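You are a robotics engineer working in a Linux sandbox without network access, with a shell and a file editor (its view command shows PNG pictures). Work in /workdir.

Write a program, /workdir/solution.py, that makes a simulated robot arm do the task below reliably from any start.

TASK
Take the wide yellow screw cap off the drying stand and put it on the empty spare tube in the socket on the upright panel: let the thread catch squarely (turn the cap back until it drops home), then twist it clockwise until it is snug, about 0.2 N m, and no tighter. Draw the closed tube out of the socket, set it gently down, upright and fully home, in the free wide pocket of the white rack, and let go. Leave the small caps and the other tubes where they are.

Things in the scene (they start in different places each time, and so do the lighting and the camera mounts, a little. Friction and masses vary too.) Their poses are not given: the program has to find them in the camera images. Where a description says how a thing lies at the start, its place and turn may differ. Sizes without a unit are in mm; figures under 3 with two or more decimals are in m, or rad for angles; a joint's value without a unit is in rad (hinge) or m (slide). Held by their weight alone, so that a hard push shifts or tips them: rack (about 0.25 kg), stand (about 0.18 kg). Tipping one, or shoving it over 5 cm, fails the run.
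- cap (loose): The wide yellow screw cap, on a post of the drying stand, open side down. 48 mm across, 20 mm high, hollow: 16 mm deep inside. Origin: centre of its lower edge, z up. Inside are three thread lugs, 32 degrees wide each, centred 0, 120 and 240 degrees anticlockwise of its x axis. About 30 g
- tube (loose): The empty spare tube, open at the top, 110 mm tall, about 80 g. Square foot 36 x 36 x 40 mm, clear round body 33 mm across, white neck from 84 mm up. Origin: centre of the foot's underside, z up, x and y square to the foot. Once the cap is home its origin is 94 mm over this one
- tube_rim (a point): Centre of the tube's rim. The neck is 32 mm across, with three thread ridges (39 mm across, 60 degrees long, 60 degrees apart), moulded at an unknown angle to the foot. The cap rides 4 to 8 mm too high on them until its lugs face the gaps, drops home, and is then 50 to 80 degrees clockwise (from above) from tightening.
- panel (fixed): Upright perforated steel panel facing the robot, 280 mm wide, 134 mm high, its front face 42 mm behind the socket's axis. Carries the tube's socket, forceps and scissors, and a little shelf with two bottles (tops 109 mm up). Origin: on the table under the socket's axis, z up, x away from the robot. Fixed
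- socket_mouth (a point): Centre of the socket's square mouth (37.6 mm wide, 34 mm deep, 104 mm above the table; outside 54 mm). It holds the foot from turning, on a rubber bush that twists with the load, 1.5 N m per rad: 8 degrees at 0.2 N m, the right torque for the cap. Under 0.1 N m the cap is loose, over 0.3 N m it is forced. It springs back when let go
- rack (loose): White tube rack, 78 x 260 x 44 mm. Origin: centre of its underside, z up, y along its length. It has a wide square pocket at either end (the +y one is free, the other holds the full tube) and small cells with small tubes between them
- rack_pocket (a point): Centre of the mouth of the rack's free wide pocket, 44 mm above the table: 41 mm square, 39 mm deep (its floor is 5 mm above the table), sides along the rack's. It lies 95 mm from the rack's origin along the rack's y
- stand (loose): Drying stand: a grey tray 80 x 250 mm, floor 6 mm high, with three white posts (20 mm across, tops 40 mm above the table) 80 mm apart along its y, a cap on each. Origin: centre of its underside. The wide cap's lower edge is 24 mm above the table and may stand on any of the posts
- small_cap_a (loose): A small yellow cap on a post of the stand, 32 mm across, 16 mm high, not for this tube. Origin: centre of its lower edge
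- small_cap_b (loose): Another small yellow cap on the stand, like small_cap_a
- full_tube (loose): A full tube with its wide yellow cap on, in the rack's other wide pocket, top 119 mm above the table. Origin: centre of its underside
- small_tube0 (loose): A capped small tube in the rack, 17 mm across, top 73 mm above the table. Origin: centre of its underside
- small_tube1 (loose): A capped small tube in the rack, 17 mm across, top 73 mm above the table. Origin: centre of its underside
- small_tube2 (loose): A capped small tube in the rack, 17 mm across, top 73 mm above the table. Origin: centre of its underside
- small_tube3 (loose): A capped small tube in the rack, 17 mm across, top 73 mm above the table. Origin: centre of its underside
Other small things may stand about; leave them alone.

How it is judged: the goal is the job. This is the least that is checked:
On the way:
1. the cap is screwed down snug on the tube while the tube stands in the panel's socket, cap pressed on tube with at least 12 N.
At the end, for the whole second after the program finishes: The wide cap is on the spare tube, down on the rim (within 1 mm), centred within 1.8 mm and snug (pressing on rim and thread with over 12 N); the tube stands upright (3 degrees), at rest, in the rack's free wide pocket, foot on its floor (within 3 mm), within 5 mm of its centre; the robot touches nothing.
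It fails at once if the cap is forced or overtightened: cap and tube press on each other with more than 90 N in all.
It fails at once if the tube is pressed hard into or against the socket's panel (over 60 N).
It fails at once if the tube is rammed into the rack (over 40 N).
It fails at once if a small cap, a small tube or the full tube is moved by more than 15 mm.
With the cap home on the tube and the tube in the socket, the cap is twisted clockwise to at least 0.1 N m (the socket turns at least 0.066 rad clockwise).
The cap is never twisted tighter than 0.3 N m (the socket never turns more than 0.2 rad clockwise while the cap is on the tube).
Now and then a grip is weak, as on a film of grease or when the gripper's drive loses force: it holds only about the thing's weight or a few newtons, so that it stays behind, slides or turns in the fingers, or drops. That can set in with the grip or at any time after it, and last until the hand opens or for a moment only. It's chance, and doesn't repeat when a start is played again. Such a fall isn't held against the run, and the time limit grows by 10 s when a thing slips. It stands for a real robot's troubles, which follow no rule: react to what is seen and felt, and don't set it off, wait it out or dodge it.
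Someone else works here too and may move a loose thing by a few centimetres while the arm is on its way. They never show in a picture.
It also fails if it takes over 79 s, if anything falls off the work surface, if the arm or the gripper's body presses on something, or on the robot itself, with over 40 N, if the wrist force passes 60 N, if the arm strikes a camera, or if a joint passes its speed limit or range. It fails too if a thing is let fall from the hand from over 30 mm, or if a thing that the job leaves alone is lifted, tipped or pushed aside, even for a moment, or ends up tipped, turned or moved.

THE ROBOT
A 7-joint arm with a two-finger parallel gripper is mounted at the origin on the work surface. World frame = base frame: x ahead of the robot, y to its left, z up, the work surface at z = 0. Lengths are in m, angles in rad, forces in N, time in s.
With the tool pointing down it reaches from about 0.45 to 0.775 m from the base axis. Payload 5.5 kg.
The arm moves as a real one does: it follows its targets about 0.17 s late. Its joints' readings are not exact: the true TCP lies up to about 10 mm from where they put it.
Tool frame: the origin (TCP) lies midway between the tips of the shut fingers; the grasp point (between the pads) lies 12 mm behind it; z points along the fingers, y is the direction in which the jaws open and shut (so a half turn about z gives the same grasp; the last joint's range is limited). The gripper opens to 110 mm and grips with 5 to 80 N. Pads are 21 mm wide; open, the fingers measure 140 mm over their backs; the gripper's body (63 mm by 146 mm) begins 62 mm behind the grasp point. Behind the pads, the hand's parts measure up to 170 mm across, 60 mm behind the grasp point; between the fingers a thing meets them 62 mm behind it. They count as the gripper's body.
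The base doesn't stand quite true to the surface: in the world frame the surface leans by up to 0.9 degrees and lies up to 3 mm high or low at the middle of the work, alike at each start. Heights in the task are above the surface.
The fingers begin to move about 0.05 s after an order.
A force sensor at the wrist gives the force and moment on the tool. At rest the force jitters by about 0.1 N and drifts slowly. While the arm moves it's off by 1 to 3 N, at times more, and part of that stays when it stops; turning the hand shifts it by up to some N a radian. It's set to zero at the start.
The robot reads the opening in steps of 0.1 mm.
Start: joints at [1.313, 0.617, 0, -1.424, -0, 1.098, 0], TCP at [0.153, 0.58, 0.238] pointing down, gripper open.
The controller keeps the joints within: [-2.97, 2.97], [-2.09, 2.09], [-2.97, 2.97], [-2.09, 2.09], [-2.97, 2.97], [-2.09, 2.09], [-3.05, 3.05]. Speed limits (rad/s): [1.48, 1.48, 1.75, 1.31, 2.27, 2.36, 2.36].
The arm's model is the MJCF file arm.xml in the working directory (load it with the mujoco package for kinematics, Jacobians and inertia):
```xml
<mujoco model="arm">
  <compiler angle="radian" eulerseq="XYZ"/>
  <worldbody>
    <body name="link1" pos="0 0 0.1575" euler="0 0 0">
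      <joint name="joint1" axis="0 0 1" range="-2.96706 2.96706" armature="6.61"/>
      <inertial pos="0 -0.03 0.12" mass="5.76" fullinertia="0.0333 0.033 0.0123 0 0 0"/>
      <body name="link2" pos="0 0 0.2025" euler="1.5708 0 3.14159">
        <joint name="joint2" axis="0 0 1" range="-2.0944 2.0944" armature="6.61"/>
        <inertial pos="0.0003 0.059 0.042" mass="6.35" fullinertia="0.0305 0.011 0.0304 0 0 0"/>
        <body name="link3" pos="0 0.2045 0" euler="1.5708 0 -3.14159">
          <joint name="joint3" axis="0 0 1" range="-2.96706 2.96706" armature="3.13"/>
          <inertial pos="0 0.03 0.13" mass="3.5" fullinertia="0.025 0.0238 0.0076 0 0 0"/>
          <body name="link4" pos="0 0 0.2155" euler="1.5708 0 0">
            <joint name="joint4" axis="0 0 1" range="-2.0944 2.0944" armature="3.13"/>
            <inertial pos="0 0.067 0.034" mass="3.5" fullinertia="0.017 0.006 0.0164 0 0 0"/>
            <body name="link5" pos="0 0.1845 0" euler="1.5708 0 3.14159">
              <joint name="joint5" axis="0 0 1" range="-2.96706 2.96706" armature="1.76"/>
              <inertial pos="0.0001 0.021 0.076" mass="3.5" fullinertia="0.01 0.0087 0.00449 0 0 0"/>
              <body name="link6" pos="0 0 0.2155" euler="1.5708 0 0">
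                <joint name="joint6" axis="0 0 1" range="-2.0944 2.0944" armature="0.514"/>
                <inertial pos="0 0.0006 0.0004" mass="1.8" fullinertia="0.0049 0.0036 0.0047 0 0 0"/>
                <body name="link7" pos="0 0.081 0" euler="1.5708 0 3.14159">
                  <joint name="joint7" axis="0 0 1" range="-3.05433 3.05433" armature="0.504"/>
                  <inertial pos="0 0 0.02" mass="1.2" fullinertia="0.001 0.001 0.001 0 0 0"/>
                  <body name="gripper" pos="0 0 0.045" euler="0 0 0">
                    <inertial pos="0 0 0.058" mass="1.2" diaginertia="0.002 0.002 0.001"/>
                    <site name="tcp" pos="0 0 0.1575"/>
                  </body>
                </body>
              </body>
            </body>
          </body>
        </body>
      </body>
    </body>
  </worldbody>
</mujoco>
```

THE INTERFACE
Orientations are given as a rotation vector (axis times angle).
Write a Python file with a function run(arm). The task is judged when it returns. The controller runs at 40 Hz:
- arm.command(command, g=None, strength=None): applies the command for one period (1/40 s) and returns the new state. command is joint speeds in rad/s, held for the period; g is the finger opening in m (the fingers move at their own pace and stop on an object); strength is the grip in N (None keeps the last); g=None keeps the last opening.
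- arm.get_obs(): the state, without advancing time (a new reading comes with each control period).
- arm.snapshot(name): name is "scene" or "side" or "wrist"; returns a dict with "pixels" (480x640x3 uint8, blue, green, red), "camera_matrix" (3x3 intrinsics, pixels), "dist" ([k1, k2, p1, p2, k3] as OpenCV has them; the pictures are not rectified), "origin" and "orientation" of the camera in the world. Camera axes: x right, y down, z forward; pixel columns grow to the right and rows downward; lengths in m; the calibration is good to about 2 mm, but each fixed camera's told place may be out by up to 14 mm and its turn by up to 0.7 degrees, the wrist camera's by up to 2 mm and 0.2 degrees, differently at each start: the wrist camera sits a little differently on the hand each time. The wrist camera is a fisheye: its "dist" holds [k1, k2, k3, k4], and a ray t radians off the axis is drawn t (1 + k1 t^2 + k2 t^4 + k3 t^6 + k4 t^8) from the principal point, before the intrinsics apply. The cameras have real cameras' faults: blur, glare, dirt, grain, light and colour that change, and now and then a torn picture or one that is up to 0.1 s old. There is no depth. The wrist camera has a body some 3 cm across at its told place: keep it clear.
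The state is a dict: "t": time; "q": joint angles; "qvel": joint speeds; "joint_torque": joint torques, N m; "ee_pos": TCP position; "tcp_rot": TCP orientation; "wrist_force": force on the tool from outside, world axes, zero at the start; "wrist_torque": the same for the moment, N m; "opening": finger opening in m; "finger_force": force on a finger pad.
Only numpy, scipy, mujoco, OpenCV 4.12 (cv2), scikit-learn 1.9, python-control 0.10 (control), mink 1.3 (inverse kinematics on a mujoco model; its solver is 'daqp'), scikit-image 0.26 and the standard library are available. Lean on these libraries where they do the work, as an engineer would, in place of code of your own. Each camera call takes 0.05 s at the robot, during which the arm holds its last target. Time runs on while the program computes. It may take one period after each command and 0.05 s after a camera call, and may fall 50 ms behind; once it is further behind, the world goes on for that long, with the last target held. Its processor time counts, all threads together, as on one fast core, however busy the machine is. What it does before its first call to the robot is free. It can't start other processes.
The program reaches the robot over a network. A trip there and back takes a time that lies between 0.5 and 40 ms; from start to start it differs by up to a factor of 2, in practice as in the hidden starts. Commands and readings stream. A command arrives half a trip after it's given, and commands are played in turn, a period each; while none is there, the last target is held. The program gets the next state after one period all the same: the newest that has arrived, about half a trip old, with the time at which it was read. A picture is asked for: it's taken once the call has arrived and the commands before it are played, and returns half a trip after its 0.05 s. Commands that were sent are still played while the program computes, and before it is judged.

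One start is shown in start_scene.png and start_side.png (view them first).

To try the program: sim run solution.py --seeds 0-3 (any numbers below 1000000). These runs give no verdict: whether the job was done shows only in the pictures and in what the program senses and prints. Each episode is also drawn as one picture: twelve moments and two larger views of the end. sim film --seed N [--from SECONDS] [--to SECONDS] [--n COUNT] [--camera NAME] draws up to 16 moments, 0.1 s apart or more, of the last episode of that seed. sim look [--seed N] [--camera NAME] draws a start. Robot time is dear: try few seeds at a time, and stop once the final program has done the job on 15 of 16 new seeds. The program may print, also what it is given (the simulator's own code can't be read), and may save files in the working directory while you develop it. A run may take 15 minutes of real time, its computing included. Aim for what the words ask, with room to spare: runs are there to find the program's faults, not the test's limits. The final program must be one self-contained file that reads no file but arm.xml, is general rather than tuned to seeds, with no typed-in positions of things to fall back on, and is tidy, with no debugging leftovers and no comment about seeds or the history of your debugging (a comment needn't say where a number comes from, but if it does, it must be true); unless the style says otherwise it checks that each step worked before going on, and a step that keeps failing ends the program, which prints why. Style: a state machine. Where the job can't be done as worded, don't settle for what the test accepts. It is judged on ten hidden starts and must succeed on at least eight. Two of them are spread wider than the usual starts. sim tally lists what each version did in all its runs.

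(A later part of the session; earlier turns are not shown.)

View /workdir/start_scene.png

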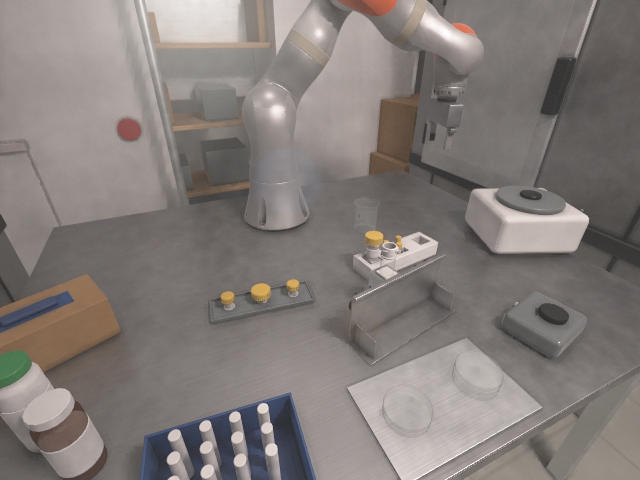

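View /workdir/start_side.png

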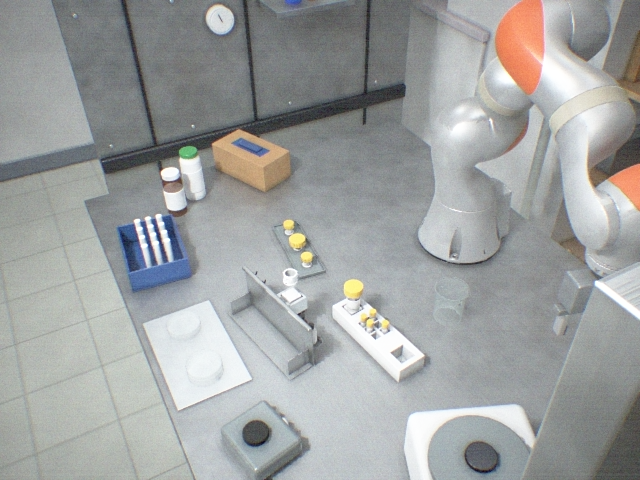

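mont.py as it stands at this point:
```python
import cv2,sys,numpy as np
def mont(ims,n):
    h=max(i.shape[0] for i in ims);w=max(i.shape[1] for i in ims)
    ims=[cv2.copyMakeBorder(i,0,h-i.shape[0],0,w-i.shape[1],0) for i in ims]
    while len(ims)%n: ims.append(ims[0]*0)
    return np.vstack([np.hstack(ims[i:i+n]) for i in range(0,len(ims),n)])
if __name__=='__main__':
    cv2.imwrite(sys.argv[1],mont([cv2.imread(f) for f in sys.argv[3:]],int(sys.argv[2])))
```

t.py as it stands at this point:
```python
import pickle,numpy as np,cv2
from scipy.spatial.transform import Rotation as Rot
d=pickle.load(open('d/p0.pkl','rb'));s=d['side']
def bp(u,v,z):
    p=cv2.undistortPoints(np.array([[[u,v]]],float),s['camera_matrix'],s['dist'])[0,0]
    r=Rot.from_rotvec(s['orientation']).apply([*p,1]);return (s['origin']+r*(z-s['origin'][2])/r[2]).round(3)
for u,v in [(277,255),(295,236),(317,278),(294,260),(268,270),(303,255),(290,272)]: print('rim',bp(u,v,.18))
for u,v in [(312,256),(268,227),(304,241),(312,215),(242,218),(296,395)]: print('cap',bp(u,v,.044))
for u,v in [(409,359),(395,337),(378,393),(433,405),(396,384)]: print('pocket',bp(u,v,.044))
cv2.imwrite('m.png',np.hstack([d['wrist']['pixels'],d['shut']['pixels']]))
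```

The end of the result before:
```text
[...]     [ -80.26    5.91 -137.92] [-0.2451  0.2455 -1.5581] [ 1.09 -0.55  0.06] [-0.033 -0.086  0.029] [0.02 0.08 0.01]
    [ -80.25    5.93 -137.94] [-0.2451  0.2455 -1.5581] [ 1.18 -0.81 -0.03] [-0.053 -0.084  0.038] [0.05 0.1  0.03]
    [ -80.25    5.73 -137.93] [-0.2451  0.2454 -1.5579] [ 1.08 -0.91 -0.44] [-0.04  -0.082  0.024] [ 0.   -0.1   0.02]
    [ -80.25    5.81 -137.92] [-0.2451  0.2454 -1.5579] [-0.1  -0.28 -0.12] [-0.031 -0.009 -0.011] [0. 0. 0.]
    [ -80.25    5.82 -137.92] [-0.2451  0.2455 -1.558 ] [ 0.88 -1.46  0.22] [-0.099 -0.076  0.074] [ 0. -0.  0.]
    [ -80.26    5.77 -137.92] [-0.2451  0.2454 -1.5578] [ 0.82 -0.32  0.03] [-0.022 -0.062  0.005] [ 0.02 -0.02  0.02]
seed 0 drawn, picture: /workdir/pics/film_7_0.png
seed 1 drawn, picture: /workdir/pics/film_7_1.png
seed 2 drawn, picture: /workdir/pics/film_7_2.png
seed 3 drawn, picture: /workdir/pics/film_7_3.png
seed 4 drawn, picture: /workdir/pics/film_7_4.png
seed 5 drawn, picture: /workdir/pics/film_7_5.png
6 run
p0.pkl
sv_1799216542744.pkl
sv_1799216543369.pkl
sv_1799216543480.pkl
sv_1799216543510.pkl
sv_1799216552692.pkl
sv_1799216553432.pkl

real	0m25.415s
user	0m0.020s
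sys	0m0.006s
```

```bash
cd /workdir; cat > t.py <<'E'
import pickle,glob,cv2
from mont import mont
F=sorted(glob.glob('d/sv_*'))
D=[pickle.load(open(f,'rb'))[0] for f in F]
cv2.imwrite('m.png',mont([d[i]['pixels'] for d in D[:3] for i in (3,4,5)],3))
cv2.imwrite('m2.png',mont([d[i]['pixels'] for d in D[3:] for i in (3,4,5)],3))
cv2.imwrite('m3.png',mont([d[i]['pixels'] for d in D[:3] for i in (6,7,8)],3))
cv2.imwrite('m4.png',mont([d[i]['pixels'] for d in D[3:] for i in (6,7,8)],3))
E
python t.py
```

View /workdir/m.png

View /workdir/m2.png

View /workdir/m3.png

View /workdir/m4.png

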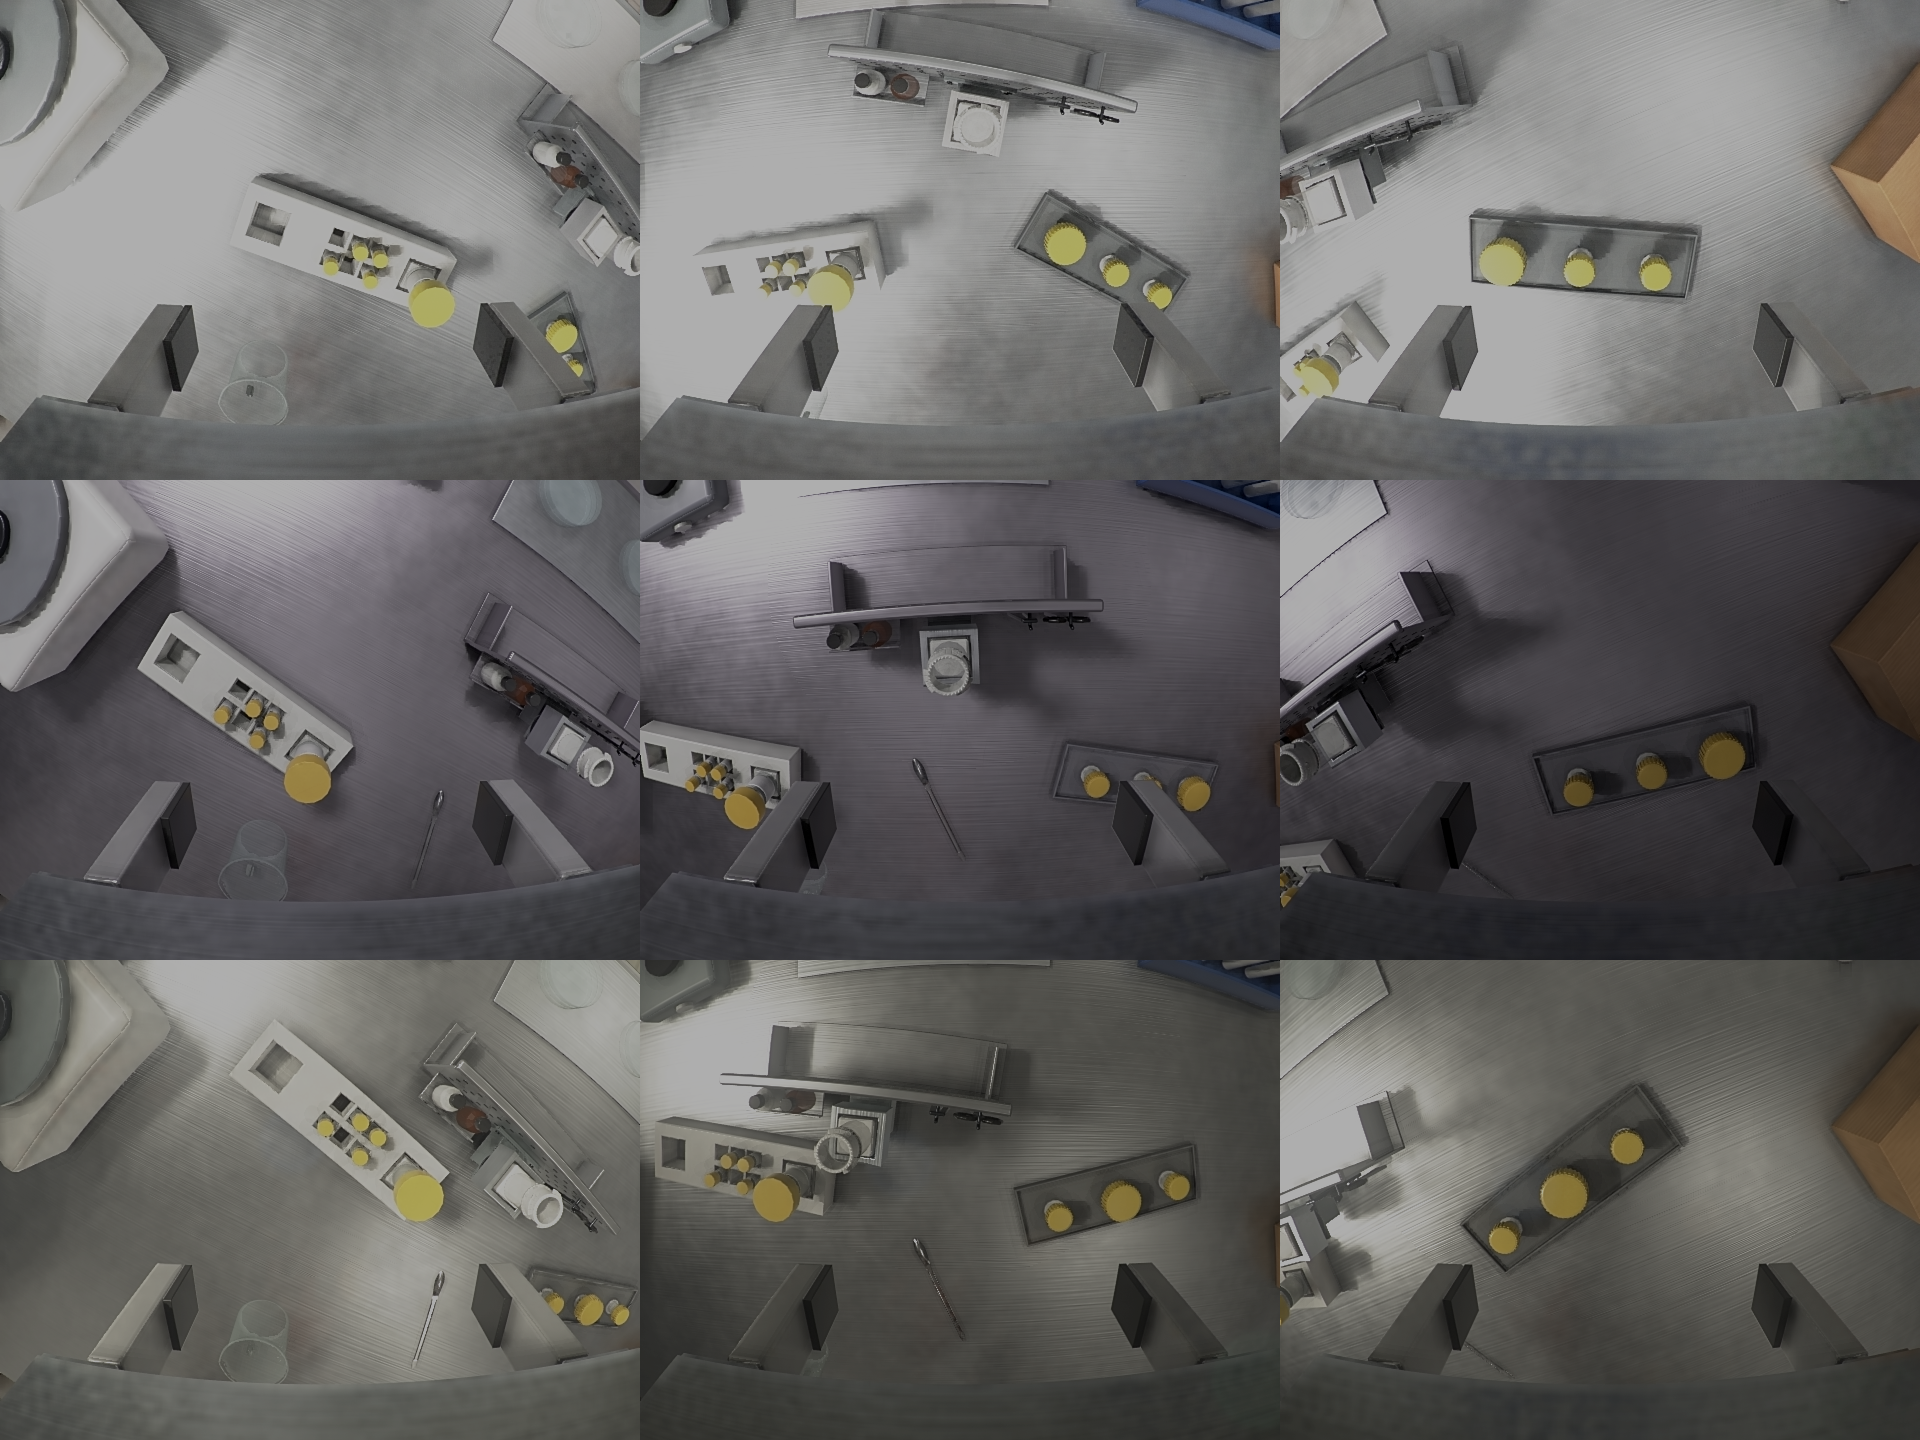

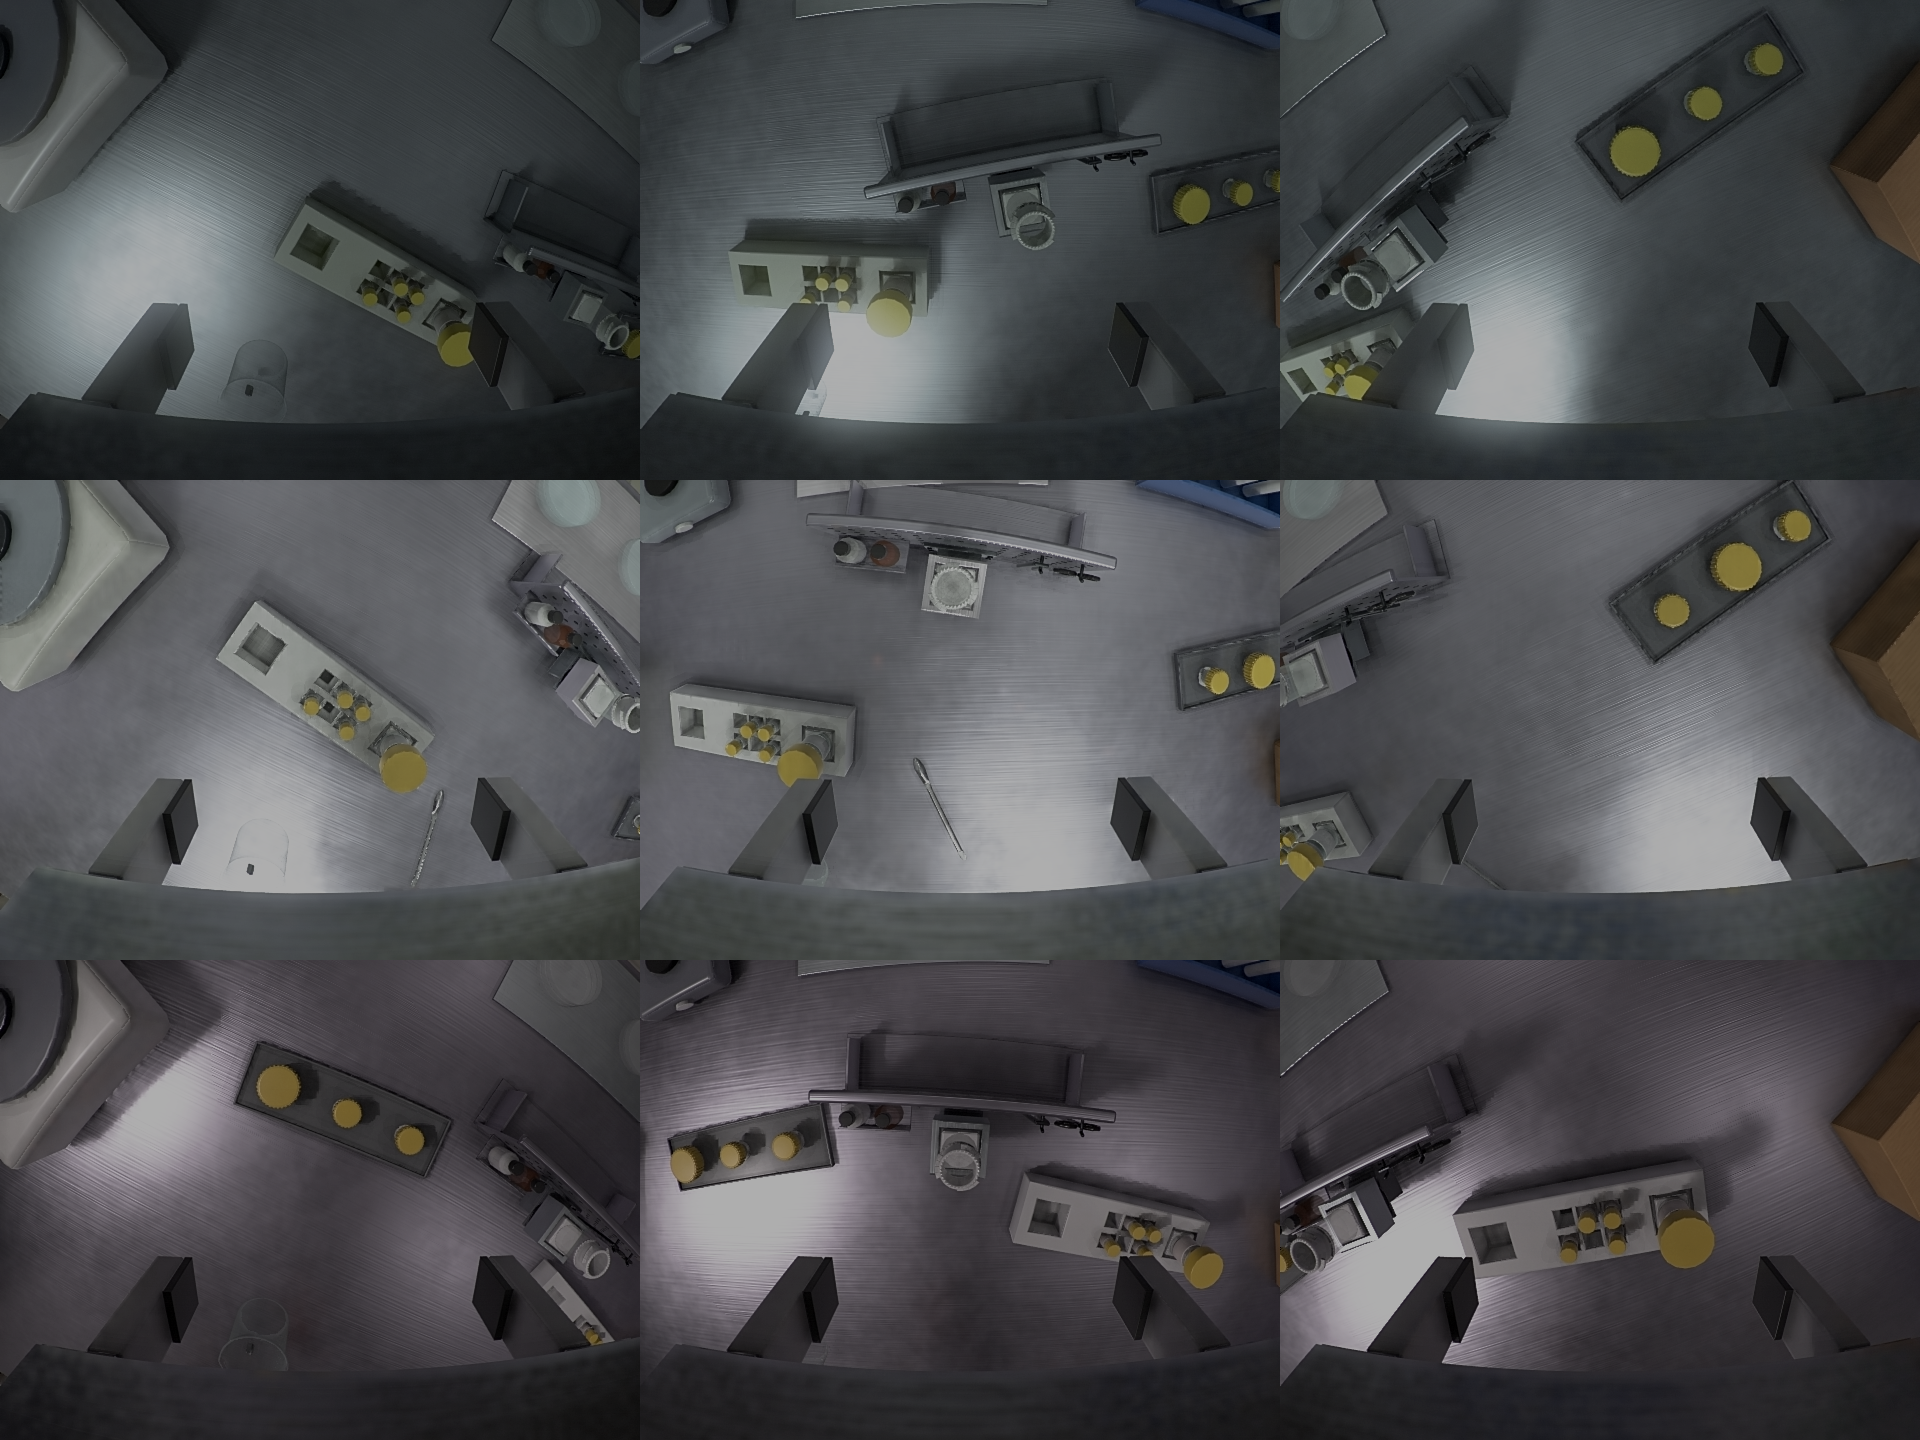

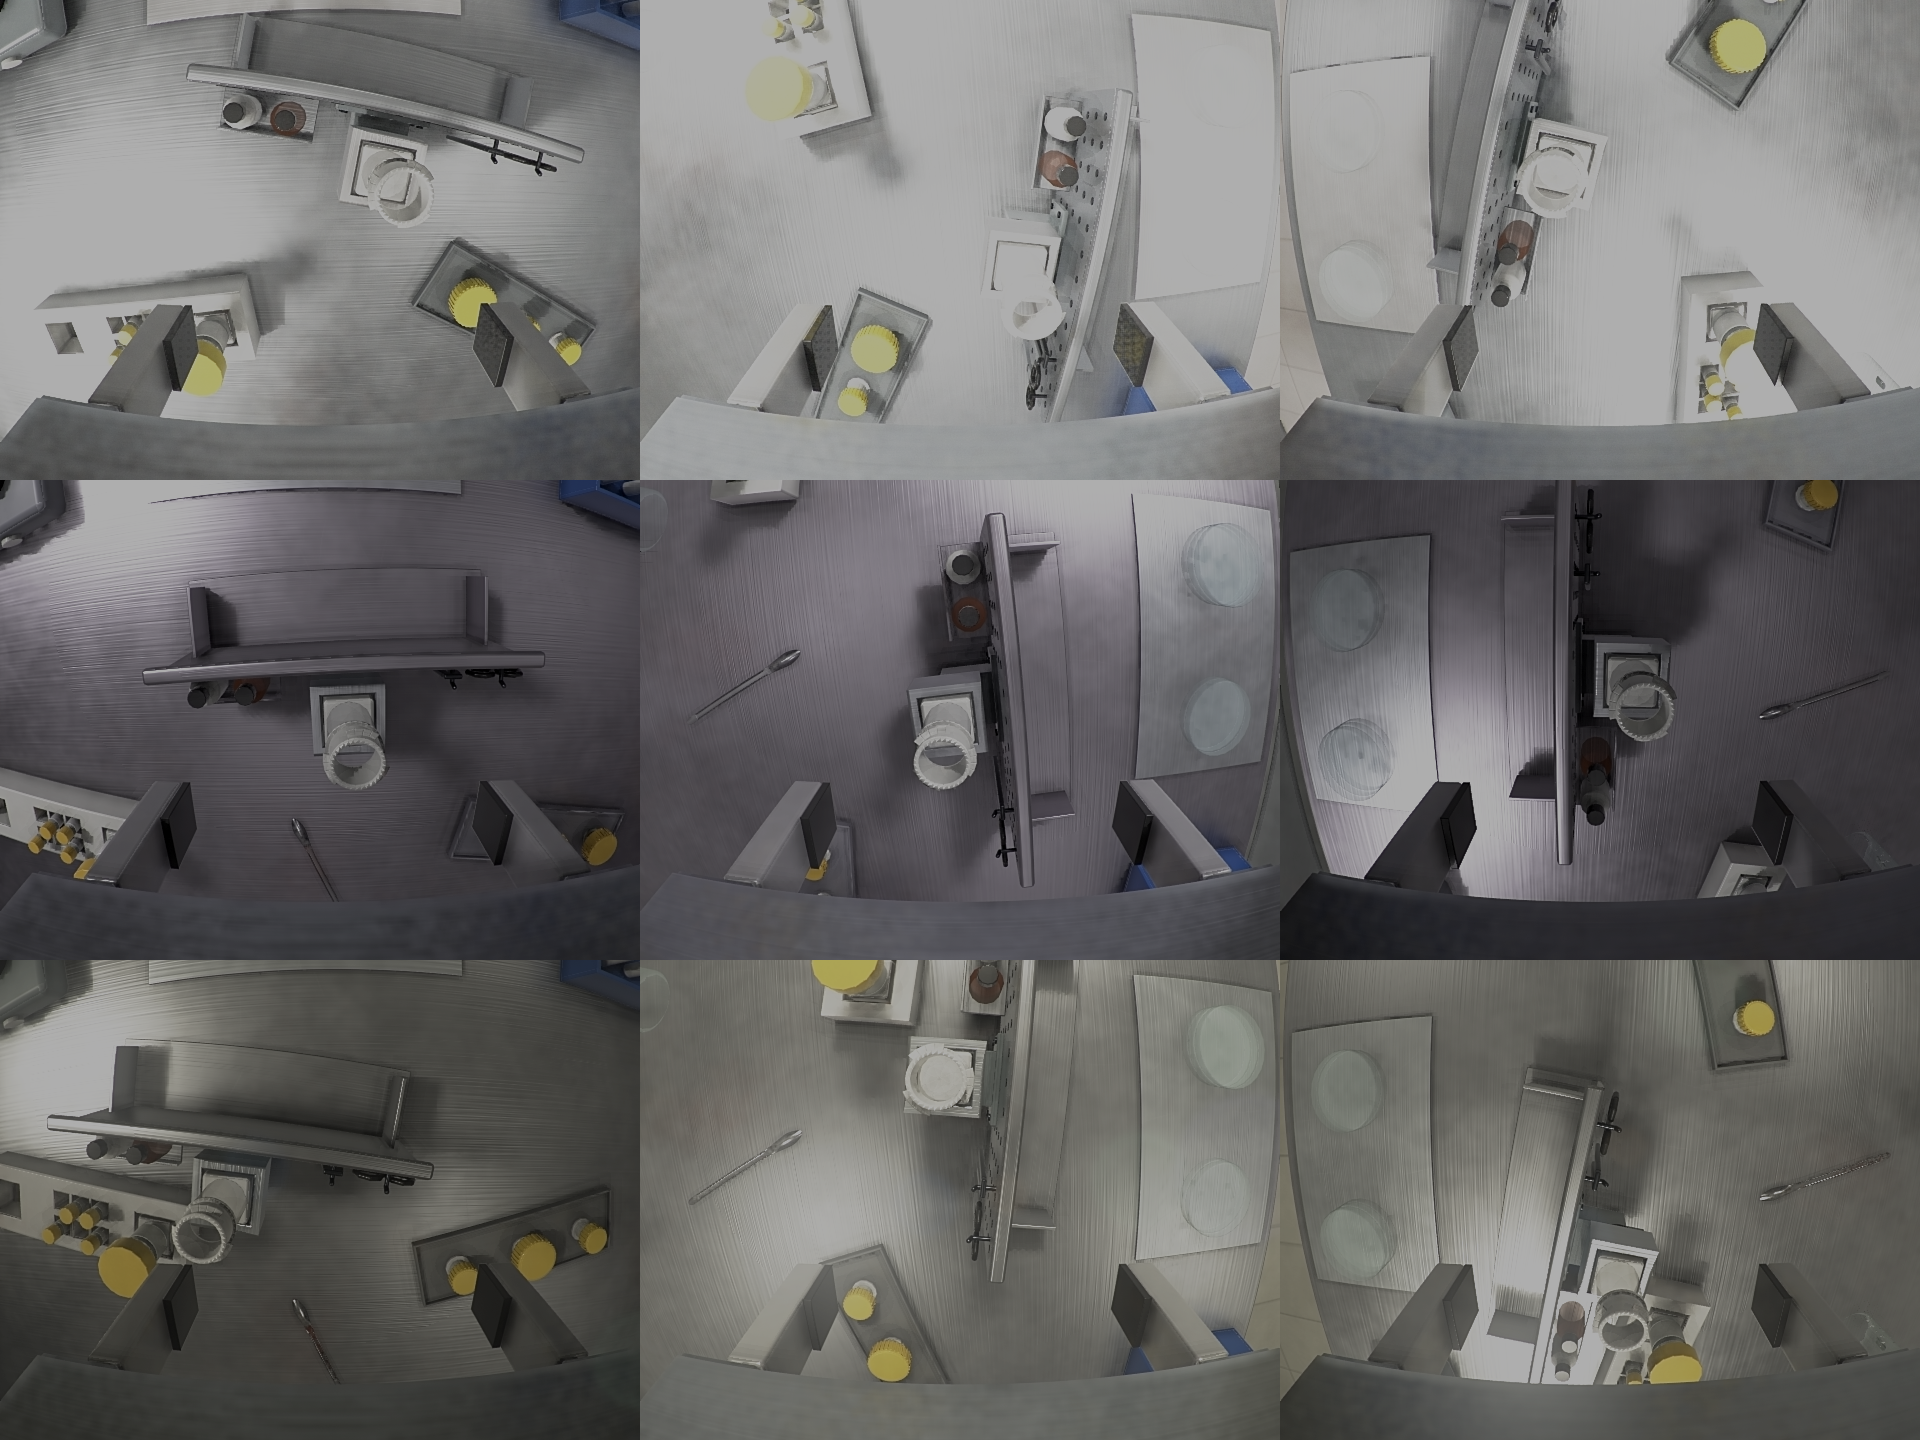

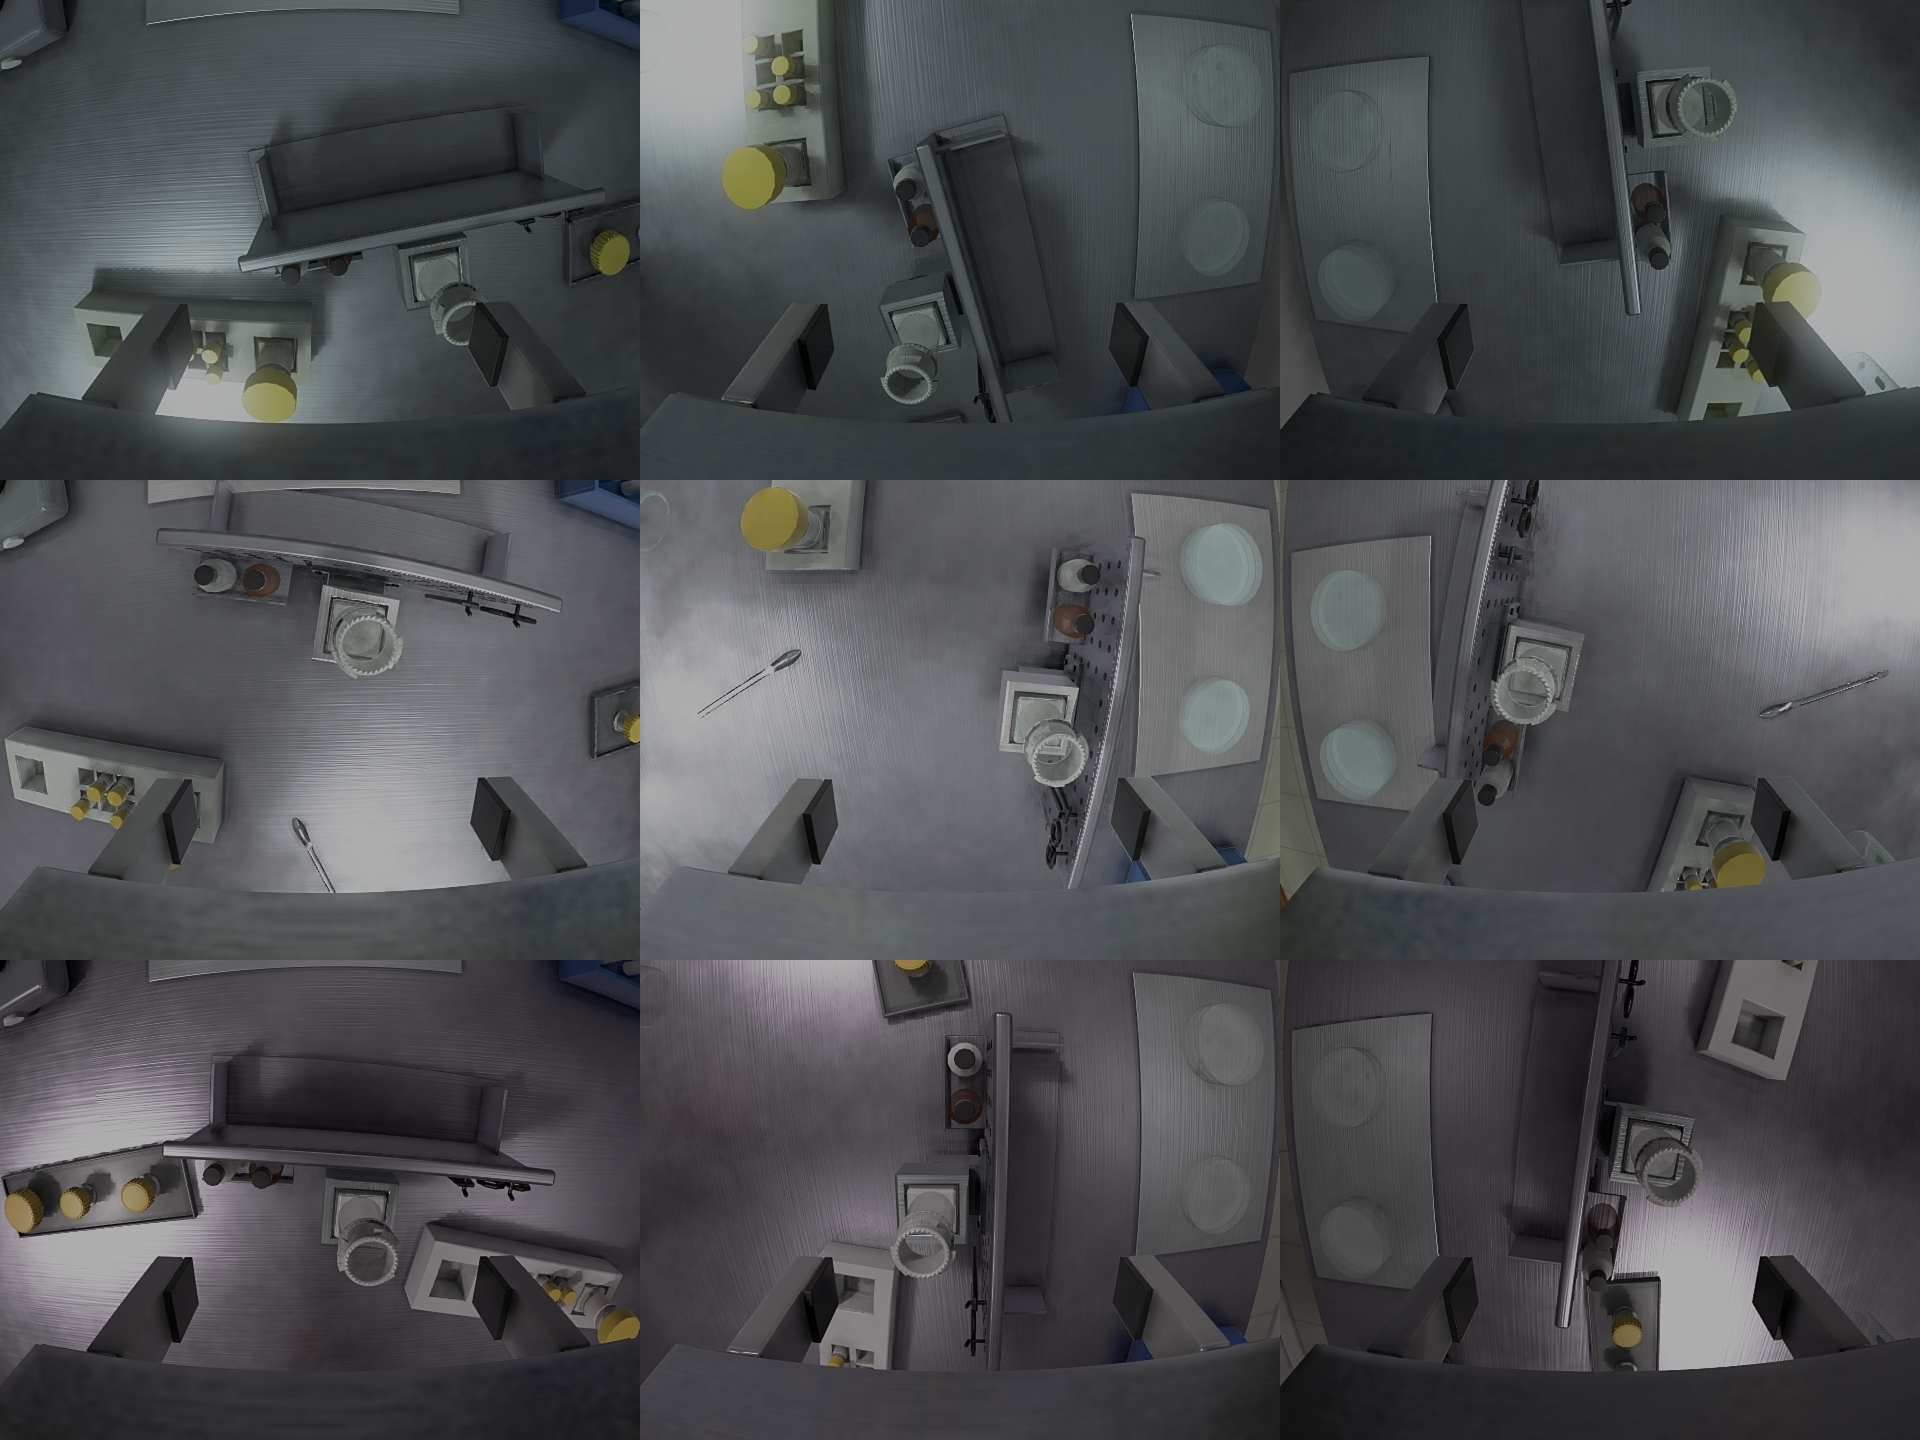

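```bash
cd /workdir; cat > t.py <<'E'
import pickle,glob,cv2,numpy as np
from mont import mont
F=sorted(glob.glob('d/sv_*'))
D=[pickle.load(open(f,'rb'))[0] for f in F]
def crop(d,i,u,v,r=70,k=4.5):
    im=cv2.getRectSubPix(D[d][i]['pixels'],(2*r,2*r),(u,v)); im=cv2.normalize(im,None,0,255,cv2.NORM_MINMAX)
    return cv2.resize(im,None,fx=k,fy=k,interpolation=cv2.INTER_CUBIC)
cv2.imwrite('m.png',mont([crop(1,6,350,250),crop(1,7,305,255),crop(4,7,405,245),crop(0,7,390,280),crop(0,6,390,180),crop(3,8,410,108),crop(2,5,283,233),crop(0,5,223,260),crop(2,3,365,175)],3))
cv2.imwrite('m2.png',mont([d[9]['pixels'] for d in D],3))
E
python t.py
```

View /workdir/m.png

View /workdir/m2.png

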